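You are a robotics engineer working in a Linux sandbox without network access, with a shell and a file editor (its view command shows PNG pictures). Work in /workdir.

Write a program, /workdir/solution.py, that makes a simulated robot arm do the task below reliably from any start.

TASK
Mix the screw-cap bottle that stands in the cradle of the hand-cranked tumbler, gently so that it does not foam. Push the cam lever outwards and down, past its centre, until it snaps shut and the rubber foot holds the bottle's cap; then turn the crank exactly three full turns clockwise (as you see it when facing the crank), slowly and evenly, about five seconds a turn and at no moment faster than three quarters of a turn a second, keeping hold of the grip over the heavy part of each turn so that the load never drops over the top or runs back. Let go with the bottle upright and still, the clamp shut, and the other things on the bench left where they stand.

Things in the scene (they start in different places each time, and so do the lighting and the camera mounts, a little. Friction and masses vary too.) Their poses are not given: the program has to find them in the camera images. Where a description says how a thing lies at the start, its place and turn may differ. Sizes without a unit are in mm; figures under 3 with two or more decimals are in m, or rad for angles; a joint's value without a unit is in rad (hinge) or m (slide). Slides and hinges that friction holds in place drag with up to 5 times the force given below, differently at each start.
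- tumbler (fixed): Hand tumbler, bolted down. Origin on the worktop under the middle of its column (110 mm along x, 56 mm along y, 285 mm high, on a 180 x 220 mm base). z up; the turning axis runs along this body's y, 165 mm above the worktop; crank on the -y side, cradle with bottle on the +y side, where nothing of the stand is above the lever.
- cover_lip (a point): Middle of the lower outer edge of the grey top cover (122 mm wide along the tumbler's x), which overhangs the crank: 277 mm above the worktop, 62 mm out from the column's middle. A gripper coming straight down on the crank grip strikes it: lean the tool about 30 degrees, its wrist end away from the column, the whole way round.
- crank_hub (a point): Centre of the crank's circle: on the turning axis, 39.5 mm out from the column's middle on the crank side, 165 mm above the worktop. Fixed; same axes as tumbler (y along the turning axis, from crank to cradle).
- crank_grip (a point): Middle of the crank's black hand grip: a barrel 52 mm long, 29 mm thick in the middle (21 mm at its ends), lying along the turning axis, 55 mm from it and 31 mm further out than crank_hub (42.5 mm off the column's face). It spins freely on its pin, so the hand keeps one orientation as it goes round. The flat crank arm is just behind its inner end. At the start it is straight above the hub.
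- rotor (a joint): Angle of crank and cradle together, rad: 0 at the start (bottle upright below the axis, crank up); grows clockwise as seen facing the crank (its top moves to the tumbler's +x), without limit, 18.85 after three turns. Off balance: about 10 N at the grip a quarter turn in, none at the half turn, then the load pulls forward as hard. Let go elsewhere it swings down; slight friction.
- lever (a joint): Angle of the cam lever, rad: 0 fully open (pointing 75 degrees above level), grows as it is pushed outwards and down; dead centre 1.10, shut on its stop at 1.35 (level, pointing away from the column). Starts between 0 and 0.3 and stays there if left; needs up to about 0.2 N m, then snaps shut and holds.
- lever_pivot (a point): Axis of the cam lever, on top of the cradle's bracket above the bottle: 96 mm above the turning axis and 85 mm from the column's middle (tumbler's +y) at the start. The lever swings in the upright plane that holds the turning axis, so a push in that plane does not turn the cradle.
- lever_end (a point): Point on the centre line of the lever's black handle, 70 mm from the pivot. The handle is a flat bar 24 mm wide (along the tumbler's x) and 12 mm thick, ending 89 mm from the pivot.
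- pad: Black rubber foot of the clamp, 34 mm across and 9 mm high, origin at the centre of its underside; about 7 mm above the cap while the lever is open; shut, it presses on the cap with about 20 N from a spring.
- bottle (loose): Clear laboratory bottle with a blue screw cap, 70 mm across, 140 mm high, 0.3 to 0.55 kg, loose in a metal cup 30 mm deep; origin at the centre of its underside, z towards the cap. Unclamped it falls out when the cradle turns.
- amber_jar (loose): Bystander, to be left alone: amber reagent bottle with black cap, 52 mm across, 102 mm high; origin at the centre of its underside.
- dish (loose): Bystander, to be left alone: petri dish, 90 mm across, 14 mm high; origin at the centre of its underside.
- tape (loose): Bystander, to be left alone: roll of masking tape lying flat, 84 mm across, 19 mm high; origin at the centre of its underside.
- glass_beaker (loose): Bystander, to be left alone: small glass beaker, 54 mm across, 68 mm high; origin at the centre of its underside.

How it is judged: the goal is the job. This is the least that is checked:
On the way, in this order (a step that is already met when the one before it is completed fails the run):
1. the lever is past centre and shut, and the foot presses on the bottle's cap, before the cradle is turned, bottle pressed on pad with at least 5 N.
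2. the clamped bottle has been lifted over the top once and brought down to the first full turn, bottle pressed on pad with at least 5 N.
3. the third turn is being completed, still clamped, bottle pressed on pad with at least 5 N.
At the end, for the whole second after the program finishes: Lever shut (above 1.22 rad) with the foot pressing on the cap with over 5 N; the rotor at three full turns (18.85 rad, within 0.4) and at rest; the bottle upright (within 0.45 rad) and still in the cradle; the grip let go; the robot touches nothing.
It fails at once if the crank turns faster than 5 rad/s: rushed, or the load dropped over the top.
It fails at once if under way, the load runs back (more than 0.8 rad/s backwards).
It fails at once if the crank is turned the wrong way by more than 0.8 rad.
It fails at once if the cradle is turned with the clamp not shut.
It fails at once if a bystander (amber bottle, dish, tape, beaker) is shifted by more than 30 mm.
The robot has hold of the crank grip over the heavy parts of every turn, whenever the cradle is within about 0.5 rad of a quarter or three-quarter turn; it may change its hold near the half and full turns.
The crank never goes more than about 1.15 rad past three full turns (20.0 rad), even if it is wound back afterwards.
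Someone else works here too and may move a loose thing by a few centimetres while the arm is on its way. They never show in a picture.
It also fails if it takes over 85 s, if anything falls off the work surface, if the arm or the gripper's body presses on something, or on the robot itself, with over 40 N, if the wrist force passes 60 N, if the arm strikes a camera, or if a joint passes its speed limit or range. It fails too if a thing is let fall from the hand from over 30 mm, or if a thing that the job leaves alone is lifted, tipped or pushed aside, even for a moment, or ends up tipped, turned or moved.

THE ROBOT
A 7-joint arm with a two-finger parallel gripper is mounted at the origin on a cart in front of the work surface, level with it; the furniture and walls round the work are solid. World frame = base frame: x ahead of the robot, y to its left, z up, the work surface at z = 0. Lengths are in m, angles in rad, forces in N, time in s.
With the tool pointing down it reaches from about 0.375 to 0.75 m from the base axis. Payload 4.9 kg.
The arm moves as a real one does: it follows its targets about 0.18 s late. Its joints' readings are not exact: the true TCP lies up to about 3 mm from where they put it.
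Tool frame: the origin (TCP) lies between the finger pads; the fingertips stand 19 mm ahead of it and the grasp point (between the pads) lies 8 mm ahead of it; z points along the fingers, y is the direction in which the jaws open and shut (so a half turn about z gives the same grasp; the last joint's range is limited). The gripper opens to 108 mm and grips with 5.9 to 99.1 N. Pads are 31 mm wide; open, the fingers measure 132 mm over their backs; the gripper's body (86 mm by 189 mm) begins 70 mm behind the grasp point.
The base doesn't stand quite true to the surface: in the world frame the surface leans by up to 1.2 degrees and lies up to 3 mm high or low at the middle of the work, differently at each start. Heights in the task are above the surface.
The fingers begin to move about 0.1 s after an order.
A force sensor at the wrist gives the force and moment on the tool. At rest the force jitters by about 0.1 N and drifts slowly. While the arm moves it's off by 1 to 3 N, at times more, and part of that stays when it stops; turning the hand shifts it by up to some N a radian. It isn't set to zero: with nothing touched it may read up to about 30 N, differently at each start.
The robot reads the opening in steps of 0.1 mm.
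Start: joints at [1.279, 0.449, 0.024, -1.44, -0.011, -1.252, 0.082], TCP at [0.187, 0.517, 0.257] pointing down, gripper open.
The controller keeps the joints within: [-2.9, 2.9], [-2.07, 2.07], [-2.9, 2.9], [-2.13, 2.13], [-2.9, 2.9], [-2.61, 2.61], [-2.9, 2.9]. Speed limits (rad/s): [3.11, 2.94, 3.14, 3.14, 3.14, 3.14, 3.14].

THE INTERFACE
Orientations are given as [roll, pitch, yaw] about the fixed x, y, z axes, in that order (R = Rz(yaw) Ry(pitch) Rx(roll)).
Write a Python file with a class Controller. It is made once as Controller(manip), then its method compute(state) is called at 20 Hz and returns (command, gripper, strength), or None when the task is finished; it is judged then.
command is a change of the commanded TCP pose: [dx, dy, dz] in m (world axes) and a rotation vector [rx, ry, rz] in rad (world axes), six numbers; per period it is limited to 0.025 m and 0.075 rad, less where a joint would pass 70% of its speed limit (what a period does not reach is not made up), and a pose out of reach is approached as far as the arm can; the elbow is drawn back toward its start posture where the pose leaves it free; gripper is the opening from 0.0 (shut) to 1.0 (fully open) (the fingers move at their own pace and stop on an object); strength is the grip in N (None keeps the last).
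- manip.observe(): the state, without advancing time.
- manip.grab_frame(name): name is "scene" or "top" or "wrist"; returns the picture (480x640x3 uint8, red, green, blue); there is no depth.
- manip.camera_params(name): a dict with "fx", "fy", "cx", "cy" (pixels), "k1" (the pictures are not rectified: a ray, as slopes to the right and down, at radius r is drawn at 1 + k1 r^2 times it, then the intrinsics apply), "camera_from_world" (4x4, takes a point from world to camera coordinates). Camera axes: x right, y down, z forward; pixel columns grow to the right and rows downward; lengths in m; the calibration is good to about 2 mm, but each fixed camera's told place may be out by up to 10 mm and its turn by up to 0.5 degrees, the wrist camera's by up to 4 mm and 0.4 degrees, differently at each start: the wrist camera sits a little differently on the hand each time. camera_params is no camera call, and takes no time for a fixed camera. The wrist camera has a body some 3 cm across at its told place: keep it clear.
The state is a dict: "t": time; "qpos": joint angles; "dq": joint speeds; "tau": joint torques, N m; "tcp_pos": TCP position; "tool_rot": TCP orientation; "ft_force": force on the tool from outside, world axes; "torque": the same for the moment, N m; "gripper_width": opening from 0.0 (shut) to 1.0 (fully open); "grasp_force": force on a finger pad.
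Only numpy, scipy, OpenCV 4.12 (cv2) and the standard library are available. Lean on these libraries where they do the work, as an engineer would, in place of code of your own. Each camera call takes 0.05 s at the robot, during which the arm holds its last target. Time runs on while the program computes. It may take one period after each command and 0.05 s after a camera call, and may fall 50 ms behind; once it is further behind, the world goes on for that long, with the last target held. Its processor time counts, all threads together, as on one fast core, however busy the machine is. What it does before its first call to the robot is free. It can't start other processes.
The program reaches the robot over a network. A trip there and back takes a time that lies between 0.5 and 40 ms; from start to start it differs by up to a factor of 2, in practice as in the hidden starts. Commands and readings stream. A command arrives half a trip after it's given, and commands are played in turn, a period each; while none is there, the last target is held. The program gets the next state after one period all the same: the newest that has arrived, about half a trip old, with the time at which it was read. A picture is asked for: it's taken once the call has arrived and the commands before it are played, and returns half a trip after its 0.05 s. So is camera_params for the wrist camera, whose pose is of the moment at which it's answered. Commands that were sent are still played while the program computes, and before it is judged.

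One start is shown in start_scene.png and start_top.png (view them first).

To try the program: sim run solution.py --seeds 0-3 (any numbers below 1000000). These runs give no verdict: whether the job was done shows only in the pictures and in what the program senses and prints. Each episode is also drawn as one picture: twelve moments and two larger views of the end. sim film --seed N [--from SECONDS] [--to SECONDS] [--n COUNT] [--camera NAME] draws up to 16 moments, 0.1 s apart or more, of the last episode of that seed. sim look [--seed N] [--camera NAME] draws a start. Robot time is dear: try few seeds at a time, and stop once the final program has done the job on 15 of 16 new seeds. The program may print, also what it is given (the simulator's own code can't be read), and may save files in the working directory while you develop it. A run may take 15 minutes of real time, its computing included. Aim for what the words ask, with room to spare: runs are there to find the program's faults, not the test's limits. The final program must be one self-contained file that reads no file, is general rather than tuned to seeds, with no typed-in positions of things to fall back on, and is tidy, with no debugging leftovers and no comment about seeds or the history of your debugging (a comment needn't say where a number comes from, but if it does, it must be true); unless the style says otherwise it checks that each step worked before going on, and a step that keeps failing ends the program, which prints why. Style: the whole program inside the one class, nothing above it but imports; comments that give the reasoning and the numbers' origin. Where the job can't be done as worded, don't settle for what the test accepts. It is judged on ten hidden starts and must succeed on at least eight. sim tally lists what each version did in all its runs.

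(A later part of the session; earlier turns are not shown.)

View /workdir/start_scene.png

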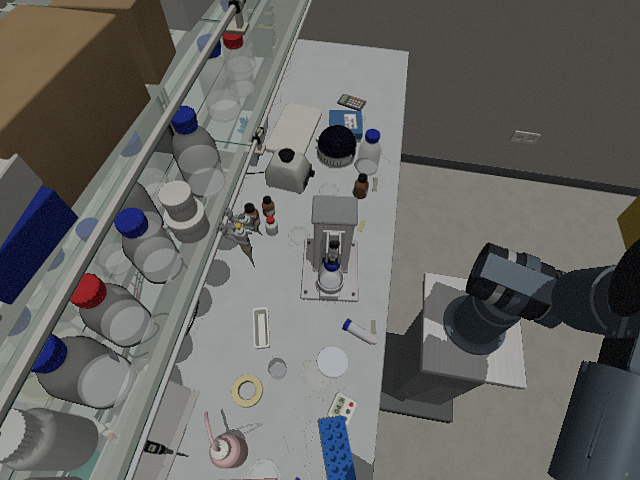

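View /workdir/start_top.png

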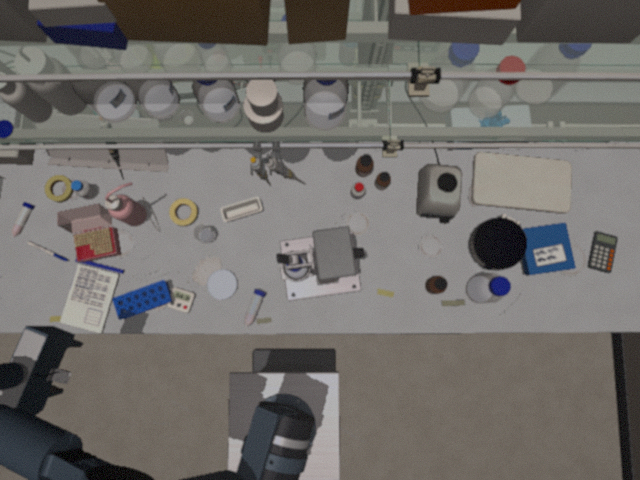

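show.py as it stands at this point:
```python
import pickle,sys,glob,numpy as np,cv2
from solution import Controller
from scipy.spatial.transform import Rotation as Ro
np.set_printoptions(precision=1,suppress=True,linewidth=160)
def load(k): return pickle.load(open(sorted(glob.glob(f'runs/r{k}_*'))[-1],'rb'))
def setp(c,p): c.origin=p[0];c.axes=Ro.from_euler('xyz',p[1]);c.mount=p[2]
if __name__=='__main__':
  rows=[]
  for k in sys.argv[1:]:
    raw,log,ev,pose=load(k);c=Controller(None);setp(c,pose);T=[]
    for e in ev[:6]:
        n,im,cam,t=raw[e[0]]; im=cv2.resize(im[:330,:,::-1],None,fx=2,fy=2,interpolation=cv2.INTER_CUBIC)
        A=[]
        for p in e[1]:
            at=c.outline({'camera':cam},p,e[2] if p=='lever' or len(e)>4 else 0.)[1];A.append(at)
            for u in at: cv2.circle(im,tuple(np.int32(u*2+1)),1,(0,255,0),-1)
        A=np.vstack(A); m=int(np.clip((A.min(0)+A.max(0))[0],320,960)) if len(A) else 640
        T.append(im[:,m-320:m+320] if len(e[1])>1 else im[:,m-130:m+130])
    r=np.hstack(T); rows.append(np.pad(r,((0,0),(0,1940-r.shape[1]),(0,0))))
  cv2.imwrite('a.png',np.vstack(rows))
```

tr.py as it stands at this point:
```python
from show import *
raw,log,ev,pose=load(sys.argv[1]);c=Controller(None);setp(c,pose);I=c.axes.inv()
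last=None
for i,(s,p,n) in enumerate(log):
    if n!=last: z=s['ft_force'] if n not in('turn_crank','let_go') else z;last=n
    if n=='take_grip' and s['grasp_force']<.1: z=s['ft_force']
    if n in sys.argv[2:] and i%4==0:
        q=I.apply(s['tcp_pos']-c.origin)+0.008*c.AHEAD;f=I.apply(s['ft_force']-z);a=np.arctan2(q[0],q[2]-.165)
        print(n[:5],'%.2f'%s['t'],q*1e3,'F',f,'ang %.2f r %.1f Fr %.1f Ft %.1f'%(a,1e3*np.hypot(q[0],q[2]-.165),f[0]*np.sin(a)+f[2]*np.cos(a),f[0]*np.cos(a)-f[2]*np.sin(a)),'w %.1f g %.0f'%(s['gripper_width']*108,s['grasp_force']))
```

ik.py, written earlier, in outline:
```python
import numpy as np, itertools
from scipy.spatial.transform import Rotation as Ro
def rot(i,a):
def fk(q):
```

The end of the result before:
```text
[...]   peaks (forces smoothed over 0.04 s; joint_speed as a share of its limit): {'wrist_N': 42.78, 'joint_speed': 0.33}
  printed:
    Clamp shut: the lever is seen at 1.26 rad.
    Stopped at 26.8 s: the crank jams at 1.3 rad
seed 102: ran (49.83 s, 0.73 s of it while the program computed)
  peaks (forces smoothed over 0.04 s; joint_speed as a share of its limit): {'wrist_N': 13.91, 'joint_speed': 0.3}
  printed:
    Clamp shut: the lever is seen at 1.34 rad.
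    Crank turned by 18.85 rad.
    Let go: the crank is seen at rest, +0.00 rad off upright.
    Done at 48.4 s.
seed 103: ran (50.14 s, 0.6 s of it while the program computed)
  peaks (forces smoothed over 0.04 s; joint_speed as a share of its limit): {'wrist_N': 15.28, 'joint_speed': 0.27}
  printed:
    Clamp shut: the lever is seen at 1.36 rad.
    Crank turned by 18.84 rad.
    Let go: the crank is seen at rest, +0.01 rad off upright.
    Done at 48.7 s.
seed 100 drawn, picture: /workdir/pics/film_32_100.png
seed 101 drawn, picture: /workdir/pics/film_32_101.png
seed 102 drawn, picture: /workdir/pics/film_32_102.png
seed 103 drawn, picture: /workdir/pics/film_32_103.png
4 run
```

```bash
cd /workdir; cat solution.py devtail.py > dev.py; sim run dev.py --seeds 101 | tee out.txt; K=$(grep saved out.txt | awk '{print $2}'); python3 show.py $K; sed -i 's/i%4==0/i%(2 if n=="turn_crank" else 4)==0/' tr.py; python3 tr.py $K shut_clamp take_grip turn_crank | tail -95
```

View /workdir/a.png

View /workdir/pics/film_32_101.png

```text
seed 101: ran (26.82 s, 0.47 s of it while the program computed)
  peaks (forces smoothed over 0.04 s; joint_speed as a share of its limit): {'wrist_N': 42.75, 'joint_speed': 0.33}
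  printed:
    look t4.7 [ 490.7 -118.4   -1.5] [-0.1 -0.1 15.9] lev 0.18 [-0.  -0.2  0.7  0.1  0.1  0. ] [1.0, 1.0]
    look t7.7 [ 492.2 -118.3   -1.3] [-0.1 -0.1 16. ] lev 0.18 [-0.2  0.7  1.  -0.9 -0.2  0.1] [0.98]
    look t9.4 [ 492.9 -119.8   -2.2] [-0.4 -0.1 15.8] lev 0.19 [-0.4  0.9  1.5 -1.   0.2 -0.5] [0.98]
    measure t18.3 lever [1.26 0.87]
    Clamp shut: the lever is seen at 1.26 rad.
    look t20.6 [ 492.8 -121.2   -1.3] [-0.7 -0.1 15.6] lev 0.17 [-0.3  1.   1.1 -0.3 -0.9 -2.8] [1.0]
    Stopped at 26.8 s: the crank jams at 1.3 rad
    saved 8306617
seed 101 drawn, picture: /workdir/pics/film_33_101.png
1 run
shut_ 9.72 [  0.   53.3 384.4] F [0.2 0.  0.1] ang 0.00 r 219.4 Fr 0.1 Ft 0.2 w 108.0 g 0
shut_ 9.92 [  0.2  53.9 380.2] F [ 0.3 -0.3  1.1] ang 0.00 r 215.2 Fr 1.1 Ft 0.3 w 108.0 g 0
shut_ 10.12 [  0.2  55.3 371.9] F [ 0.1 -0.1 -0.4] ang 0.00 r 206.9 Fr -0.4 Ft 0.1 w 108.0 g 0
shut_ 10.32 [  0.4  55.4 370.1] F [ 0.2 -0.1  0.1] ang 0.00 r 205.1 Fr 0.1 Ft 0.2 w 108.0 g 0
shut_ 10.52 [  0.3  55.4 369.9] F [ 0.2 -0.1  0.1] ang 0.00 r 204.9 Fr 0.1 Ft 0.2 w 108.0 g 0
shut_ 10.72 [  0.3  55.4 369.8] F [ 0.2 -0.   0. ] ang 0.00 r 204.8 Fr 0.1 Ft 0.2 w 108.0 g 0
shut_ 10.92 [  0.3  55.4 369.9] F [ 0.2 -0.   0.1] ang 0.00 r 204.9 Fr 0.1 Ft 0.2 w 88.3 g 0
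shut_ 11.12 [  0.3  55.4 369.8] F [ 0.2 -0.   0.2] ang 0.00 r 204.8 Fr 0.2 Ft 0.2 w 61.9 g 0
shut_ 11.32 [  0.3  55.4 369.8] F [ 0.2 -0.1  0.1] ang 0.00 r 204.8 Fr 0.1 Ft 0.2 w 35.3 g 0
shut_ 11.52 [  0.3  55.4 369.8] F [ 0.1 -0.1  0.2] ang 0.00 r 204.8 Fr 0.2 Ft 0.1 w 8.8 g 0
shut_ 11.72 [  0.3  55.4 369.8] F [ 0.1 -0.1  0.1] ang 0.00 r 204.8 Fr 0.1 Ft 0.1 w 0.5 g 0
shut_ 11.92 [  0.4  56.4 367.9] F [-0.3 -0.3  0.9] ang 0.00 r 202.9 Fr 0.9 Ft -0.3 w 0.5 g 0
shut_ 12.12 [  0.2  63.5 358.3] F [ 0.1 -0.1  0.6] ang 0.00 r 193.3 Fr 0.6 Ft 0.1 w 0.5 g 0
shut_ 12.32 [  0.1  73.3 345.6] F [ 0.4 -0.2 -0.1] ang 0.00 r 180.6 Fr -0.1 Ft 0.4 w 0.5 g 0
shut_ 12.52 [  0.2  78.5 338.8] F [ 0.2  0.  -0.2] ang 0.00 r 173.8 Fr -0.2 Ft 0.2 w 0.5 g 0
shut_ 12.72 [  0.3  78.9 337.7] F [0.  0.  0.1] ang 0.00 r 172.7 Fr 0.1 Ft 0.0 w 0.5 g 0
shut_ 12.92 [  0.3  79.1 337.6] F [ 0.1 -0.1  0. ] ang 0.00 r 172.6 Fr 0.0 Ft 0.1 w 0.5 g 0
shut_ 13.12 [  0.3  79.3 337.6] F [-0.  -0.   0.1] ang 0.00 r 172.6 Fr 0.1 Ft -0.0 w 0.5 g 0
shut_ 13.32 [  0.1  79.9 337.4] F [ 0.  -0.1  0.1] ang 0.00 r 172.4 Fr 0.1 Ft 0.0 w 0.5 g 0
shut_ 13.52 [  0.1  82.5 337.3] F [-0.3 -0.4  0.3] ang 0.00 r 172.3 Fr 0.3 Ft -0.3 w 0.5 g 0
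shut_ 13.72 [  0.2  87.  336.7] F [-0.2 -0.1  0.1] ang 0.00 r 171.7 Fr 0.1 Ft -0.2 w 0.5 g 0
shut_ 13.92 [  0.4  92.8 335.6] F [-0.1 -0.2  0.2] ang 0.00 r 170.6 Fr 0.2 Ft -0.1 w 0.5 g 0
shut_ 14.12 [  0.3  99.  333.6] F [-0.1 -1.4  0.8] ang 0.00 r 168.6 Fr 0.8 Ft -0.1 w 0.5 g 1
shut_ 14.32 [  0.2 106.  330.4] F [ 0.3 -1.4 -0.1] ang 0.00 r 165.4 Fr -0.1 Ft 0.3 w 0.5 g 0
shut_ 14.52 [  0.2 113.6 326.2] F [ 0.5 -1.2 -0. ] ang 0.00 r 161.2 Fr -0.0 Ft 0.5 w 0.5 g 0
shut_ 14.72 [  0.3 120.8 320.6] F [-0.1 -2.4  0.9] ang 0.00 r 155.6 Fr 0.9 Ft -0.1 w 0.5 g 1
shut_ 14.92 [  0.2 127.2 314.4] F [ 1.  -2.2  1.3] ang 0.00 r 149.4 Fr 1.3 Ft 1.0 w 0.5 g 1
shut_ 15.12 [  0.2 131.3 309.7] F [ 1.  -3.3  3.7] ang 0.00 r 144.7 Fr 3.7 Ft 1.0 w 0.5 g 2
shut_ 15.32 [  0.2 134.7 305.2] F [ 1.1 -3.2  3.3] ang 0.00 r 140.2 Fr 3.3 Ft 1.1 w 0.5 g 2
shut_ 15.52 [  0.1 137.3 301. ] F [ 1.5 -4.1  2.1] ang 0.00 r 136.0 Fr 2.1 Ft 1.5 w 0.5 g 2
shut_ 15.72 [ -0.  139.9 297. ] F [ 0.7 -2.8  1.8] ang -0.00 r 132.0 Fr 1.8 Ft 0.7 w 0.5 g 1
shut_ 15.92 [ -0.1 141.7 293.2] F [ 0.  -1.8  1.5] ang -0.00 r 128.2 Fr 1.5 Ft 0.1 w 0.5 g 1
shut_ 16.12 [ -0.1 142.8 290.3] F [ 0.2 -1.1  1. ] ang -0.00 r 125.3 Fr 1.0 Ft 0.2 w 0.5 g 0
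shut_ 16.32 [ -0.  143.5 288.3] F [ 0.1 -0.5  0.6] ang -0.00 r 123.3 Fr 0.6 Ft 0.1 w 0.5 g 0
shut_ 16.52 [ -0.  143.7 287.4] F [-0.  -0.4  0.5] ang -0.00 r 122.4 Fr 0.5 Ft -0.0 w 0.5 g 0
shut_ 16.72 [ -0.  143.7 287.2] F [ 0.1 -0.4  0.4] ang -0.00 r 122.2 Fr 0.4 Ft 0.1 w 0.5 g 0
shut_ 16.92 [ -0.1 143.8 287.1] F [ 0.3 -0.3  0.3] ang -0.00 r 122.1 Fr 0.3 Ft 0.3 w 0.5 g 0
shut_ 17.12 [  0.2 141.8 291.2] F [-0.1  0.  -0. ] ang 0.00 r 126.2 Fr -0.0 Ft -0.1 w 0.5 g 0
shut_ 17.32 [  0.3 132.4 302.7] F [ 0.4 -0.1  0.5] ang 0.00 r 137.7 Fr 0.5 Ft 0.4 w 0.5 g 0
shut_ 17.52 [ -0.  125.8 311. ] F [ 0.4  0.5 -0.4] ang -0.00 r 146.0 Fr -0.4 Ft 0.4 w 2.6 g 0
shut_ 17.72 [  0.3 108.3 330.1] F [0.4 0.6 0. ] ang 0.00 r 165.1 Fr 0.0 Ft 0.4 w 26.8 g 0
shut_ 17.92 [  0.7  86.7 349.6] F [ 0.1 -0.9  0.3] ang 0.00 r 184.6 Fr 0.3 Ft 0.1 w 53.2 g 0
shut_ 18.12 [  0.1  84.8 352.7] F [ 0.1 -0.1 -0.1] ang 0.00 r 187.7 Fr -0.1 Ft 0.1 w 79.8 g 0
take_ 18.32 [  0.3  84.5 353.1] F [0. 0. 0.] ang 0.00 r 188.1 Fr 0.0 Ft 0.0 w 105.0 g 0
take_ 18.59 [  0.1  83.1 353.6] F [0. 0. 0.] ang 0.00 r 188.6 Fr 0.0 Ft 0.0 w 108.0 g 0
take_ 18.79 [  0.4  68.2 353.2] F [0. 0. 0.] ang 0.00 r 188.2 Fr 0.0 Ft 0.0 w 108.0 g 0
take_ 18.99 [  0.6  35.1 350.8] F [0. 0. 0.] ang 0.00 r 185.8 Fr 0.0 Ft 0.0 w 108.0 g 0
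take_ 19.19 [  0.8  -8.4 348. ] F [0. 0. 0.] ang 0.00 r 183.0 Fr 0.0 Ft 0.0 w 108.0 g 0
take_ 19.39 [  0.8 -52.  344.9] F [0. 0. 0.] ang 0.00 r 179.9 Fr 0.0 Ft 0.0 w 108.0 g 0
take_ 19.59 [  0.7 -84.9 342.2] F [0. 0. 0.] ang 0.00 r 177.2 Fr 0.0 Ft 0.0 w 108.0 g 0
take_ 19.79 [  0.7 -99.1 340.2] F [0. 0. 0.] ang 0.00 r 175.2 Fr 0.0 Ft 0.0 w 108.0 g 0
take_ 19.99 [   1.3 -107.1  322. ] F [0. 0. 0.] ang 0.01 r 157.0 Fr 0.0 Ft 0.0 w 108.0 g 0
take_ 20.19 [   0.6 -117.1  289.7] F [0. 0. 0.] ang 0.01 r 124.7 Fr 0.0 Ft 0.0 w 108.0 g 0
take_ 20.39 [   0.7 -119.7  283.8] F [0. 0. 0.] ang 0.01 r 118.8 Fr 0.0 Ft 0.0 w 108.0 g 0
take_ 20.59 [   0.9 -119.7  283.5] F [0. 0. 0.] ang 0.01 r 118.6 Fr 0.0 Ft 0.0 w 108.0 g 0
take_ 20.94 [   0.8 -119.8  283.5] F [0. 0. 0.] ang 0.01 r 118.5 Fr 0.0 Ft 0.0 w 105.8 g 0
take_ 21.14 [   0.5 -119.6  284.1] F [0. 0. 0.] ang 0.00 r 119.1 Fr 0.0 Ft 0.0 w 81.7 g 0
take_ 21.34 [   0.1 -119.5  285.2] F [0. 0. 0.] ang 0.00 r 120.2 Fr 0.0 Ft 0.0 w 57.4 g 0
take_ 21.54 [   0.  -119.5  285. ] F [0. 0. 0.] ang 0.00 r 120.0 Fr 0.0 Ft 0.0 w 55.0 g 0
take_ 21.74 [   0.  -119.5  285. ] F [0. 0. 0.] ang 0.00 r 120.0 Fr 0.0 Ft 0.0 w 55.0 g 0
take_ 21.94 [   0.1 -119.3  284.6] F [0. 0. 0.] ang 0.00 r 119.6 Fr 0.0 Ft 0.0 w 55.0 g 0
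take_ 22.14 [  -0.  -116.2  279.9] F [0. 0. 0.] ang -0.00 r 114.9 Fr 0.0 Ft 0.0 w 55.0 g 0
take_ 22.34 [  -0.2 -109.   270. ] F [0. 0. 0.] ang -0.00 r 105.0 Fr 0.0 Ft 0.0 w 55.0 g 0
take_ 22.54 [ -0.1 -98.8 256.4] F [0. 0. 0.] ang -0.00 r 91.4 Fr 0.0 Ft 0.0 w 55.0 g 0
take_ 22.74 [ -0.1 -88.2 242. ] F [0. 0. 0.] ang -0.00 r 77.0 Fr 0.0 Ft 0.0 w 55.0 g 0
take_ 22.94 [ -0.  -79.2 229.7] F [0. 0. 0.] ang -0.00 r 64.7 Fr 0.0 Ft 0.0 w 55.0 g 0
take_ 23.14 [  0.  -73.9 222.4] F [0. 0. 0.] ang 0.00 r 57.4 Fr 0.0 Ft 0.0 w 55.0 g 0
take_ 23.34 [  0.1 -72.7 220.6] F [0. 0. 0.] ang 0.00 r 55.6 Fr 0.0 Ft 0.0 w 55.0 g 0
take_ 23.54 [  0.  -72.6 220.4] F [0. 0. 0.] ang 0.00 r 55.4 Fr 0.0 Ft 0.0 w 55.0 g 0
take_ 23.74 [  0.1 -72.5 220.3] F [0. 0. 0.] ang 0.00 r 55.3 Fr 0.0 Ft 0.0 w 55.0 g 0
take_ 23.94 [  0.1 -72.5 220.4] F [0. 0. 0.] ang 0.00 r 55.4 Fr 0.0 Ft 0.0 w 51.8 g 0
take_ 24.14 [  0.  -72.5 220.3] F [0. 0. 0.] ang 0.00 r 55.3 Fr 0.0 Ft 0.0 w 46.2 g 0
take_ 24.34 [  0.  -72.5 220.4] F [0. 0. 0.] ang 0.00 r 55.4 Fr 0.0 Ft 0.0 w 40.8 g 0
take_ 24.54 [  0.  -72.5 220.3] F [0. 0. 0.] ang 0.00 r 55.3 Fr 0.0 Ft 0.0 w 35.2 g 0
take_ 24.74 [  0.2 -72.5 220.3] F [ 2.6 -0.2  0.2] ang 0.00 r 55.3 Fr 0.2 Ft 2.6 w 29.8 g 1
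take_ 24.94 [  0.5 -72.5 220.3] F [ 1.  -0.8  0.5] ang 0.01 r 55.3 Fr 0.5 Ft 1.0 w 27.9 g 60
take_ 25.14 [  0.5 -72.5 220.3] F [ 1.8 -1.5  0. ] ang 0.01 r 55.3 Fr 0.0 Ft 1.8 w 27.9 g 60
take_ 25.34 [  0.3 -72.5 220.3] F [ 2.2 -1.3 -1. ] ang 0.01 r 55.3 Fr -0.9 Ft 2.2 w 27.9 g 60
turn_ 25.44 [  0.3 -72.5 220.3] F [ 2.4 -1.3 -1.3] ang 0.00 r 55.3 Fr -1.3 Ft 2.4 w 27.9 g 60
turn_ 25.54 [  0.2 -72.5 220.3] F [ 2.4 -1.1 -1.7] ang 0.00 r 55.3 Fr -1.7 Ft 2.4 w 27.9 g 60
turn_ 25.64 [  0.1 -72.5 220.3] F [ 2.  -1.2 -2.5] ang 0.00 r 55.3 Fr -2.5 Ft 2.0 w 27.9 g 60
turn_ 25.74 [  0.2 -72.5 220.4] F [-1.8  0.8 -6.2] ang 0.00 r 55.4 Fr -6.2 Ft -1.7 w 27.9 g 60
turn_ 25.84 [  1.3 -72.5 220.4] F [-3.8  1.4 -2.6] ang 0.02 r 55.4 Fr -2.7 Ft -3.7 w 27.9 g 60
turn_ 25.94 [  4.6 -72.5 220.2] F [-3.1  0.4  0.6] ang 0.08 r 55.4 Fr 0.4 Ft -3.1 w 27.9 g 60
turn_ 26.04 [  8.5 -72.5 219.8] F [-3.6 -0.7  4.3] ang 0.15 r 55.5 Fr 3.7 Ft -4.2 w 27.9 g 60
turn_ 26.14 [ 12.9 -72.6 219. ] F [-3.6 -1.9  7.4] ang 0.23 r 55.5 Fr 6.3 Ft -5.2 w 27.9 g 60
turn_ 26.24 [ 17.8 -72.6 217.8] F [-3.9 -1.8  8. ] ang 0.33 r 55.7 Fr 6.4 Ft -6.3 w 27.9 g 60
turn_ 26.34 [ 23.4 -72.7 215.7] F [-4.  -2.   8.8] ang 0.43 r 55.9 Fr 6.3 Ft -7.3 w 27.9 g 60
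turn_ 26.44 [ 29.2 -72.7 212.8] F [-2.5 -2.6 10.7] ang 0.55 r 56.0 Fr 7.8 Ft -7.7 w 27.9 g 60
turn_ 26.54 [ 34.7 -72.7 209.2] F [-2.1 -3.  11.4] ang 0.67 r 56.2 Fr 7.7 Ft -8.7 w 27.9 g 60
turn_ 26.64 [ 39.9 -72.8 204.7] F [-3.  -3.2 10.9] ang 0.79 r 56.3 Fr 5.6 Ft -9.8 w 27.9 g 60
turn_ 26.74 [ 44.5 -72.8 199.7] F [-2.  -3.7 11.6] ang 0.91 r 56.4 Fr 5.5 Ft -10.4 w 27.9 g 60
```

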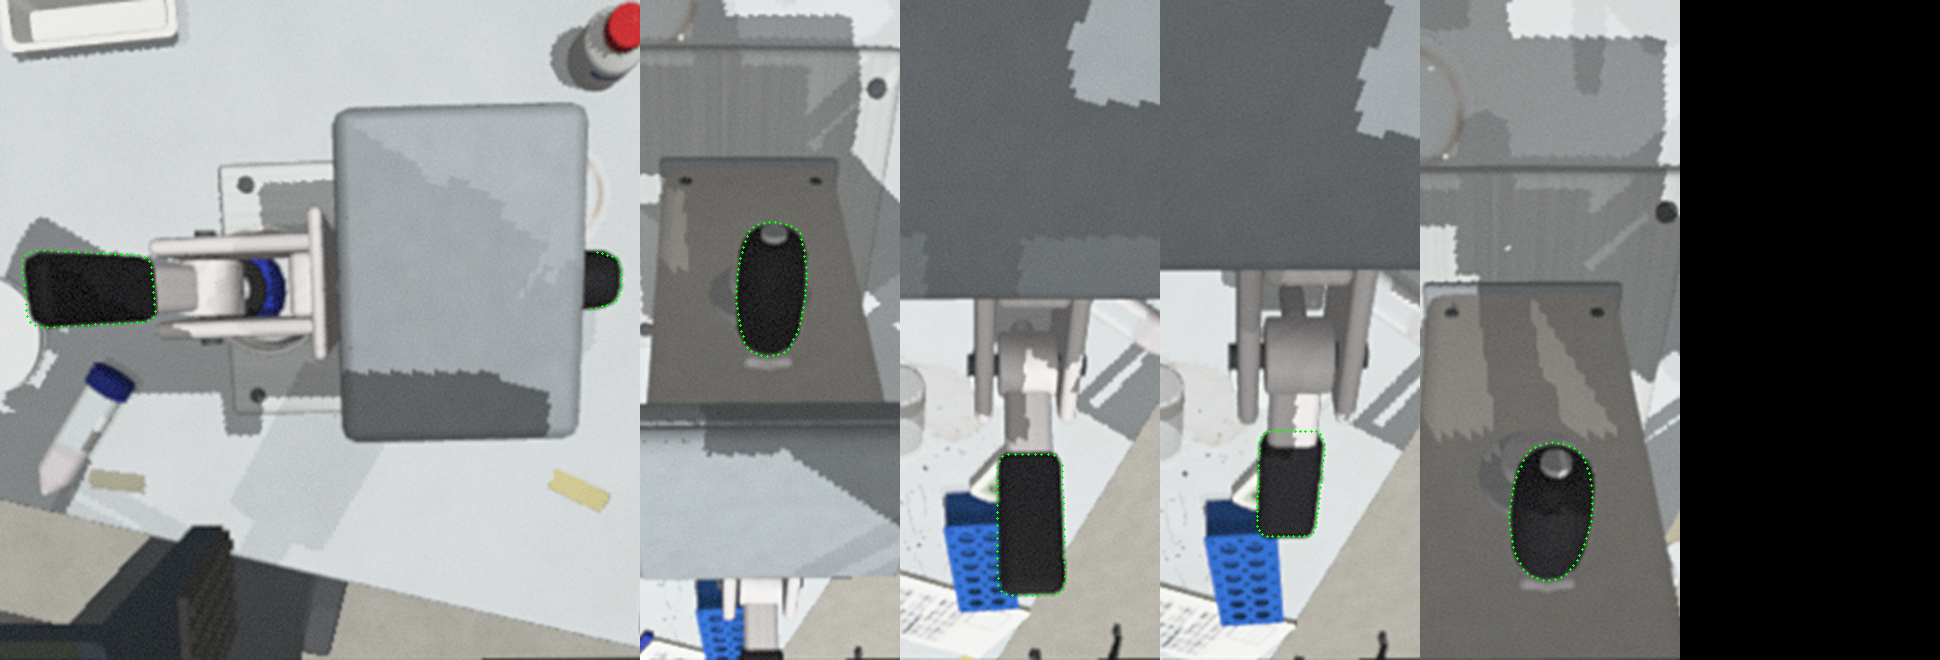

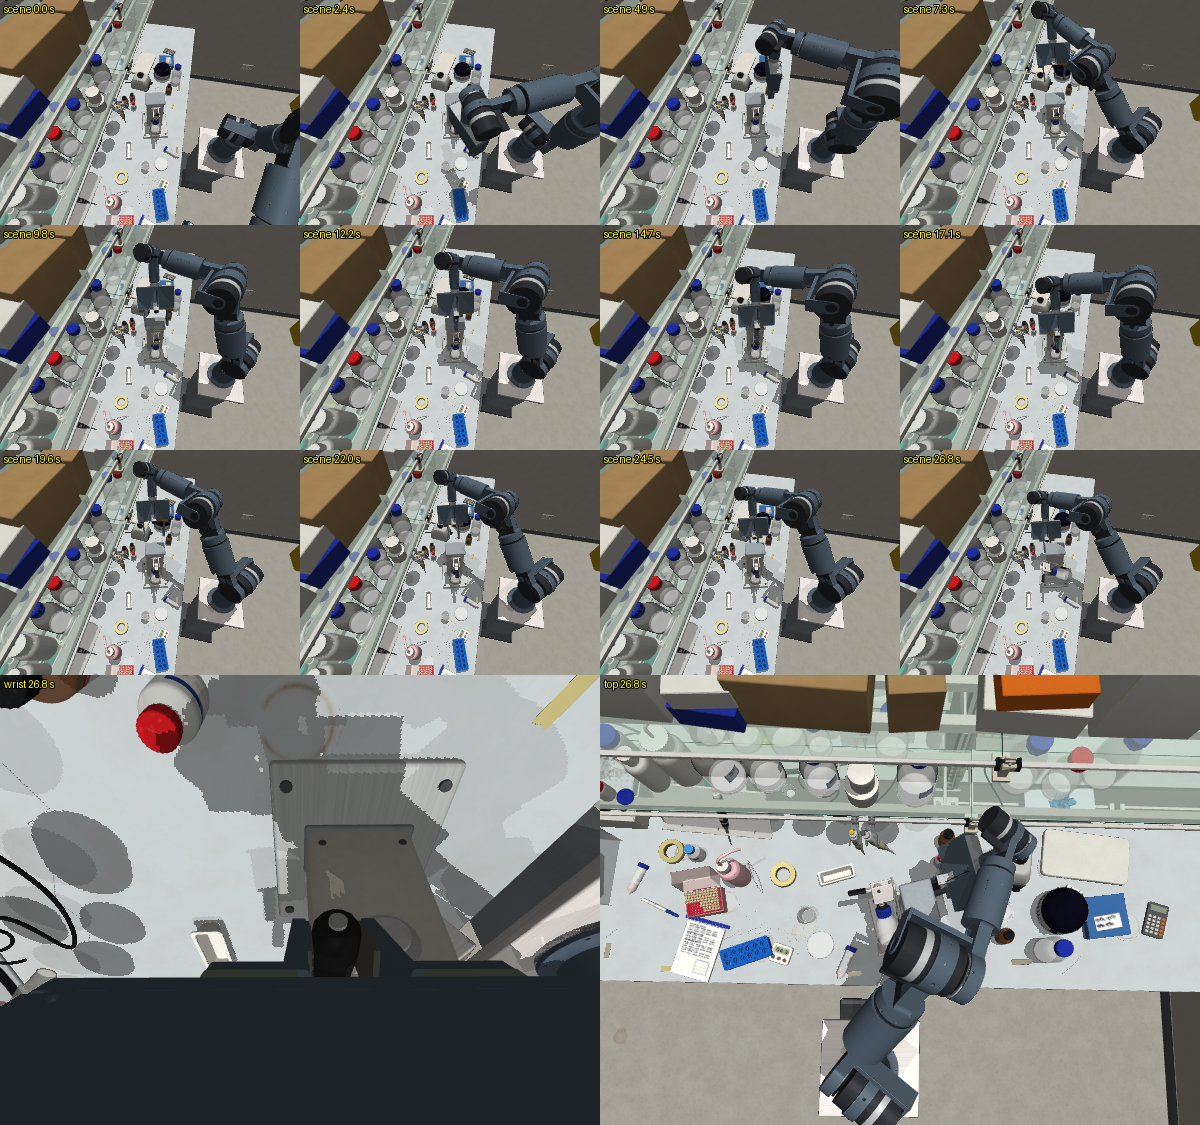

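```bash
cd /workdir; cat > c.py <<'E'
from show import *
import ik
raw,log,ev,pose=load(8306617)
z=[l for l in log if l[2]=='take_grip' and l[0]['grasp_force']<.1][-1][0]
for s,p,n in log[-4:]:
    R=Ro.from_euler('xyz',s['tool_rot']);print(s['t'],s['ft_force']-z['ft_force'],(s['torque']-z['torque']).round(2).tolist())
for L in (.15,.17,.19):
  print(L,(s['tcp_pos']+R.apply([[.043,.0945,-L],[-.043,.0945,-L],[.043,-.0945,-L],[-.043,-.0945,-L]])).round(3).tolist())
print('wrist axis pt',(s['tcp_pos']+R.apply([0,0,-.335]))*1e3,'wrist joint',ik.fk(s['qpos'])[3][5]*1e3)
T=[]
for k in range(0,20,2):
    f=pickle.load(open(f'fixed/f{k}.pkl','rb'));row=[]
    for n,im,cam in f:
        u=Controller.project(cam,np.array([[.6966,-.2763,.3993],[.6549,.0378,.4389],[.68,-.277,.338]]));x,y=u[0].astype(int)
        a=cv2.resize(im[...,::-1],None,fx=4,fy=4,interpolation=cv2.INTER_CUBIC)
        for w in u: cv2.drawMarker(a,tuple(np.int32(w*4+1.5)),(0,255,0),0,10)
        row.append(a[4*y-96:4*y+96,4*x-96:4*x+96])
    T.append(np.vstack(row))
cv2.imwrite('a.png',np.hstack(T))
E
python3 c.py
```

View /workdir/a.png

```text
26.6417 [-2.06 -3.76 10.9 ] [0.73, 0.67, 0.28]
26.6917 [-1.23 -3.86 11.19] [0.75, 0.65, 0.27]
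26.7417 [-1.   -4.02 11.67] [0.77, 0.64, 0.26]
26.7917 [-39.95   0.5   26.12] [1.64, -2.23, -1.31]
0.15 [[0.499, -0.324, 0.301], [0.48, -0.256, 0.35], [0.681, -0.273, 0.301], [0.662, -0.205, 0.351]]
0.17 [[0.502, -0.335, 0.317], [0.483, -0.267, 0.367], [0.684, -0.284, 0.318], [0.665, -0.216, 0.367]]
0.19 [[0.505, -0.346, 0.333], [0.486, -0.279, 0.383], [0.687, -0.295, 0.334], [0.668, -0.228, 0.384]]
wrist axis pt [ 608.64 -367.55  476.85] wrist joint [ 631.95 -321.06  504.08]
```

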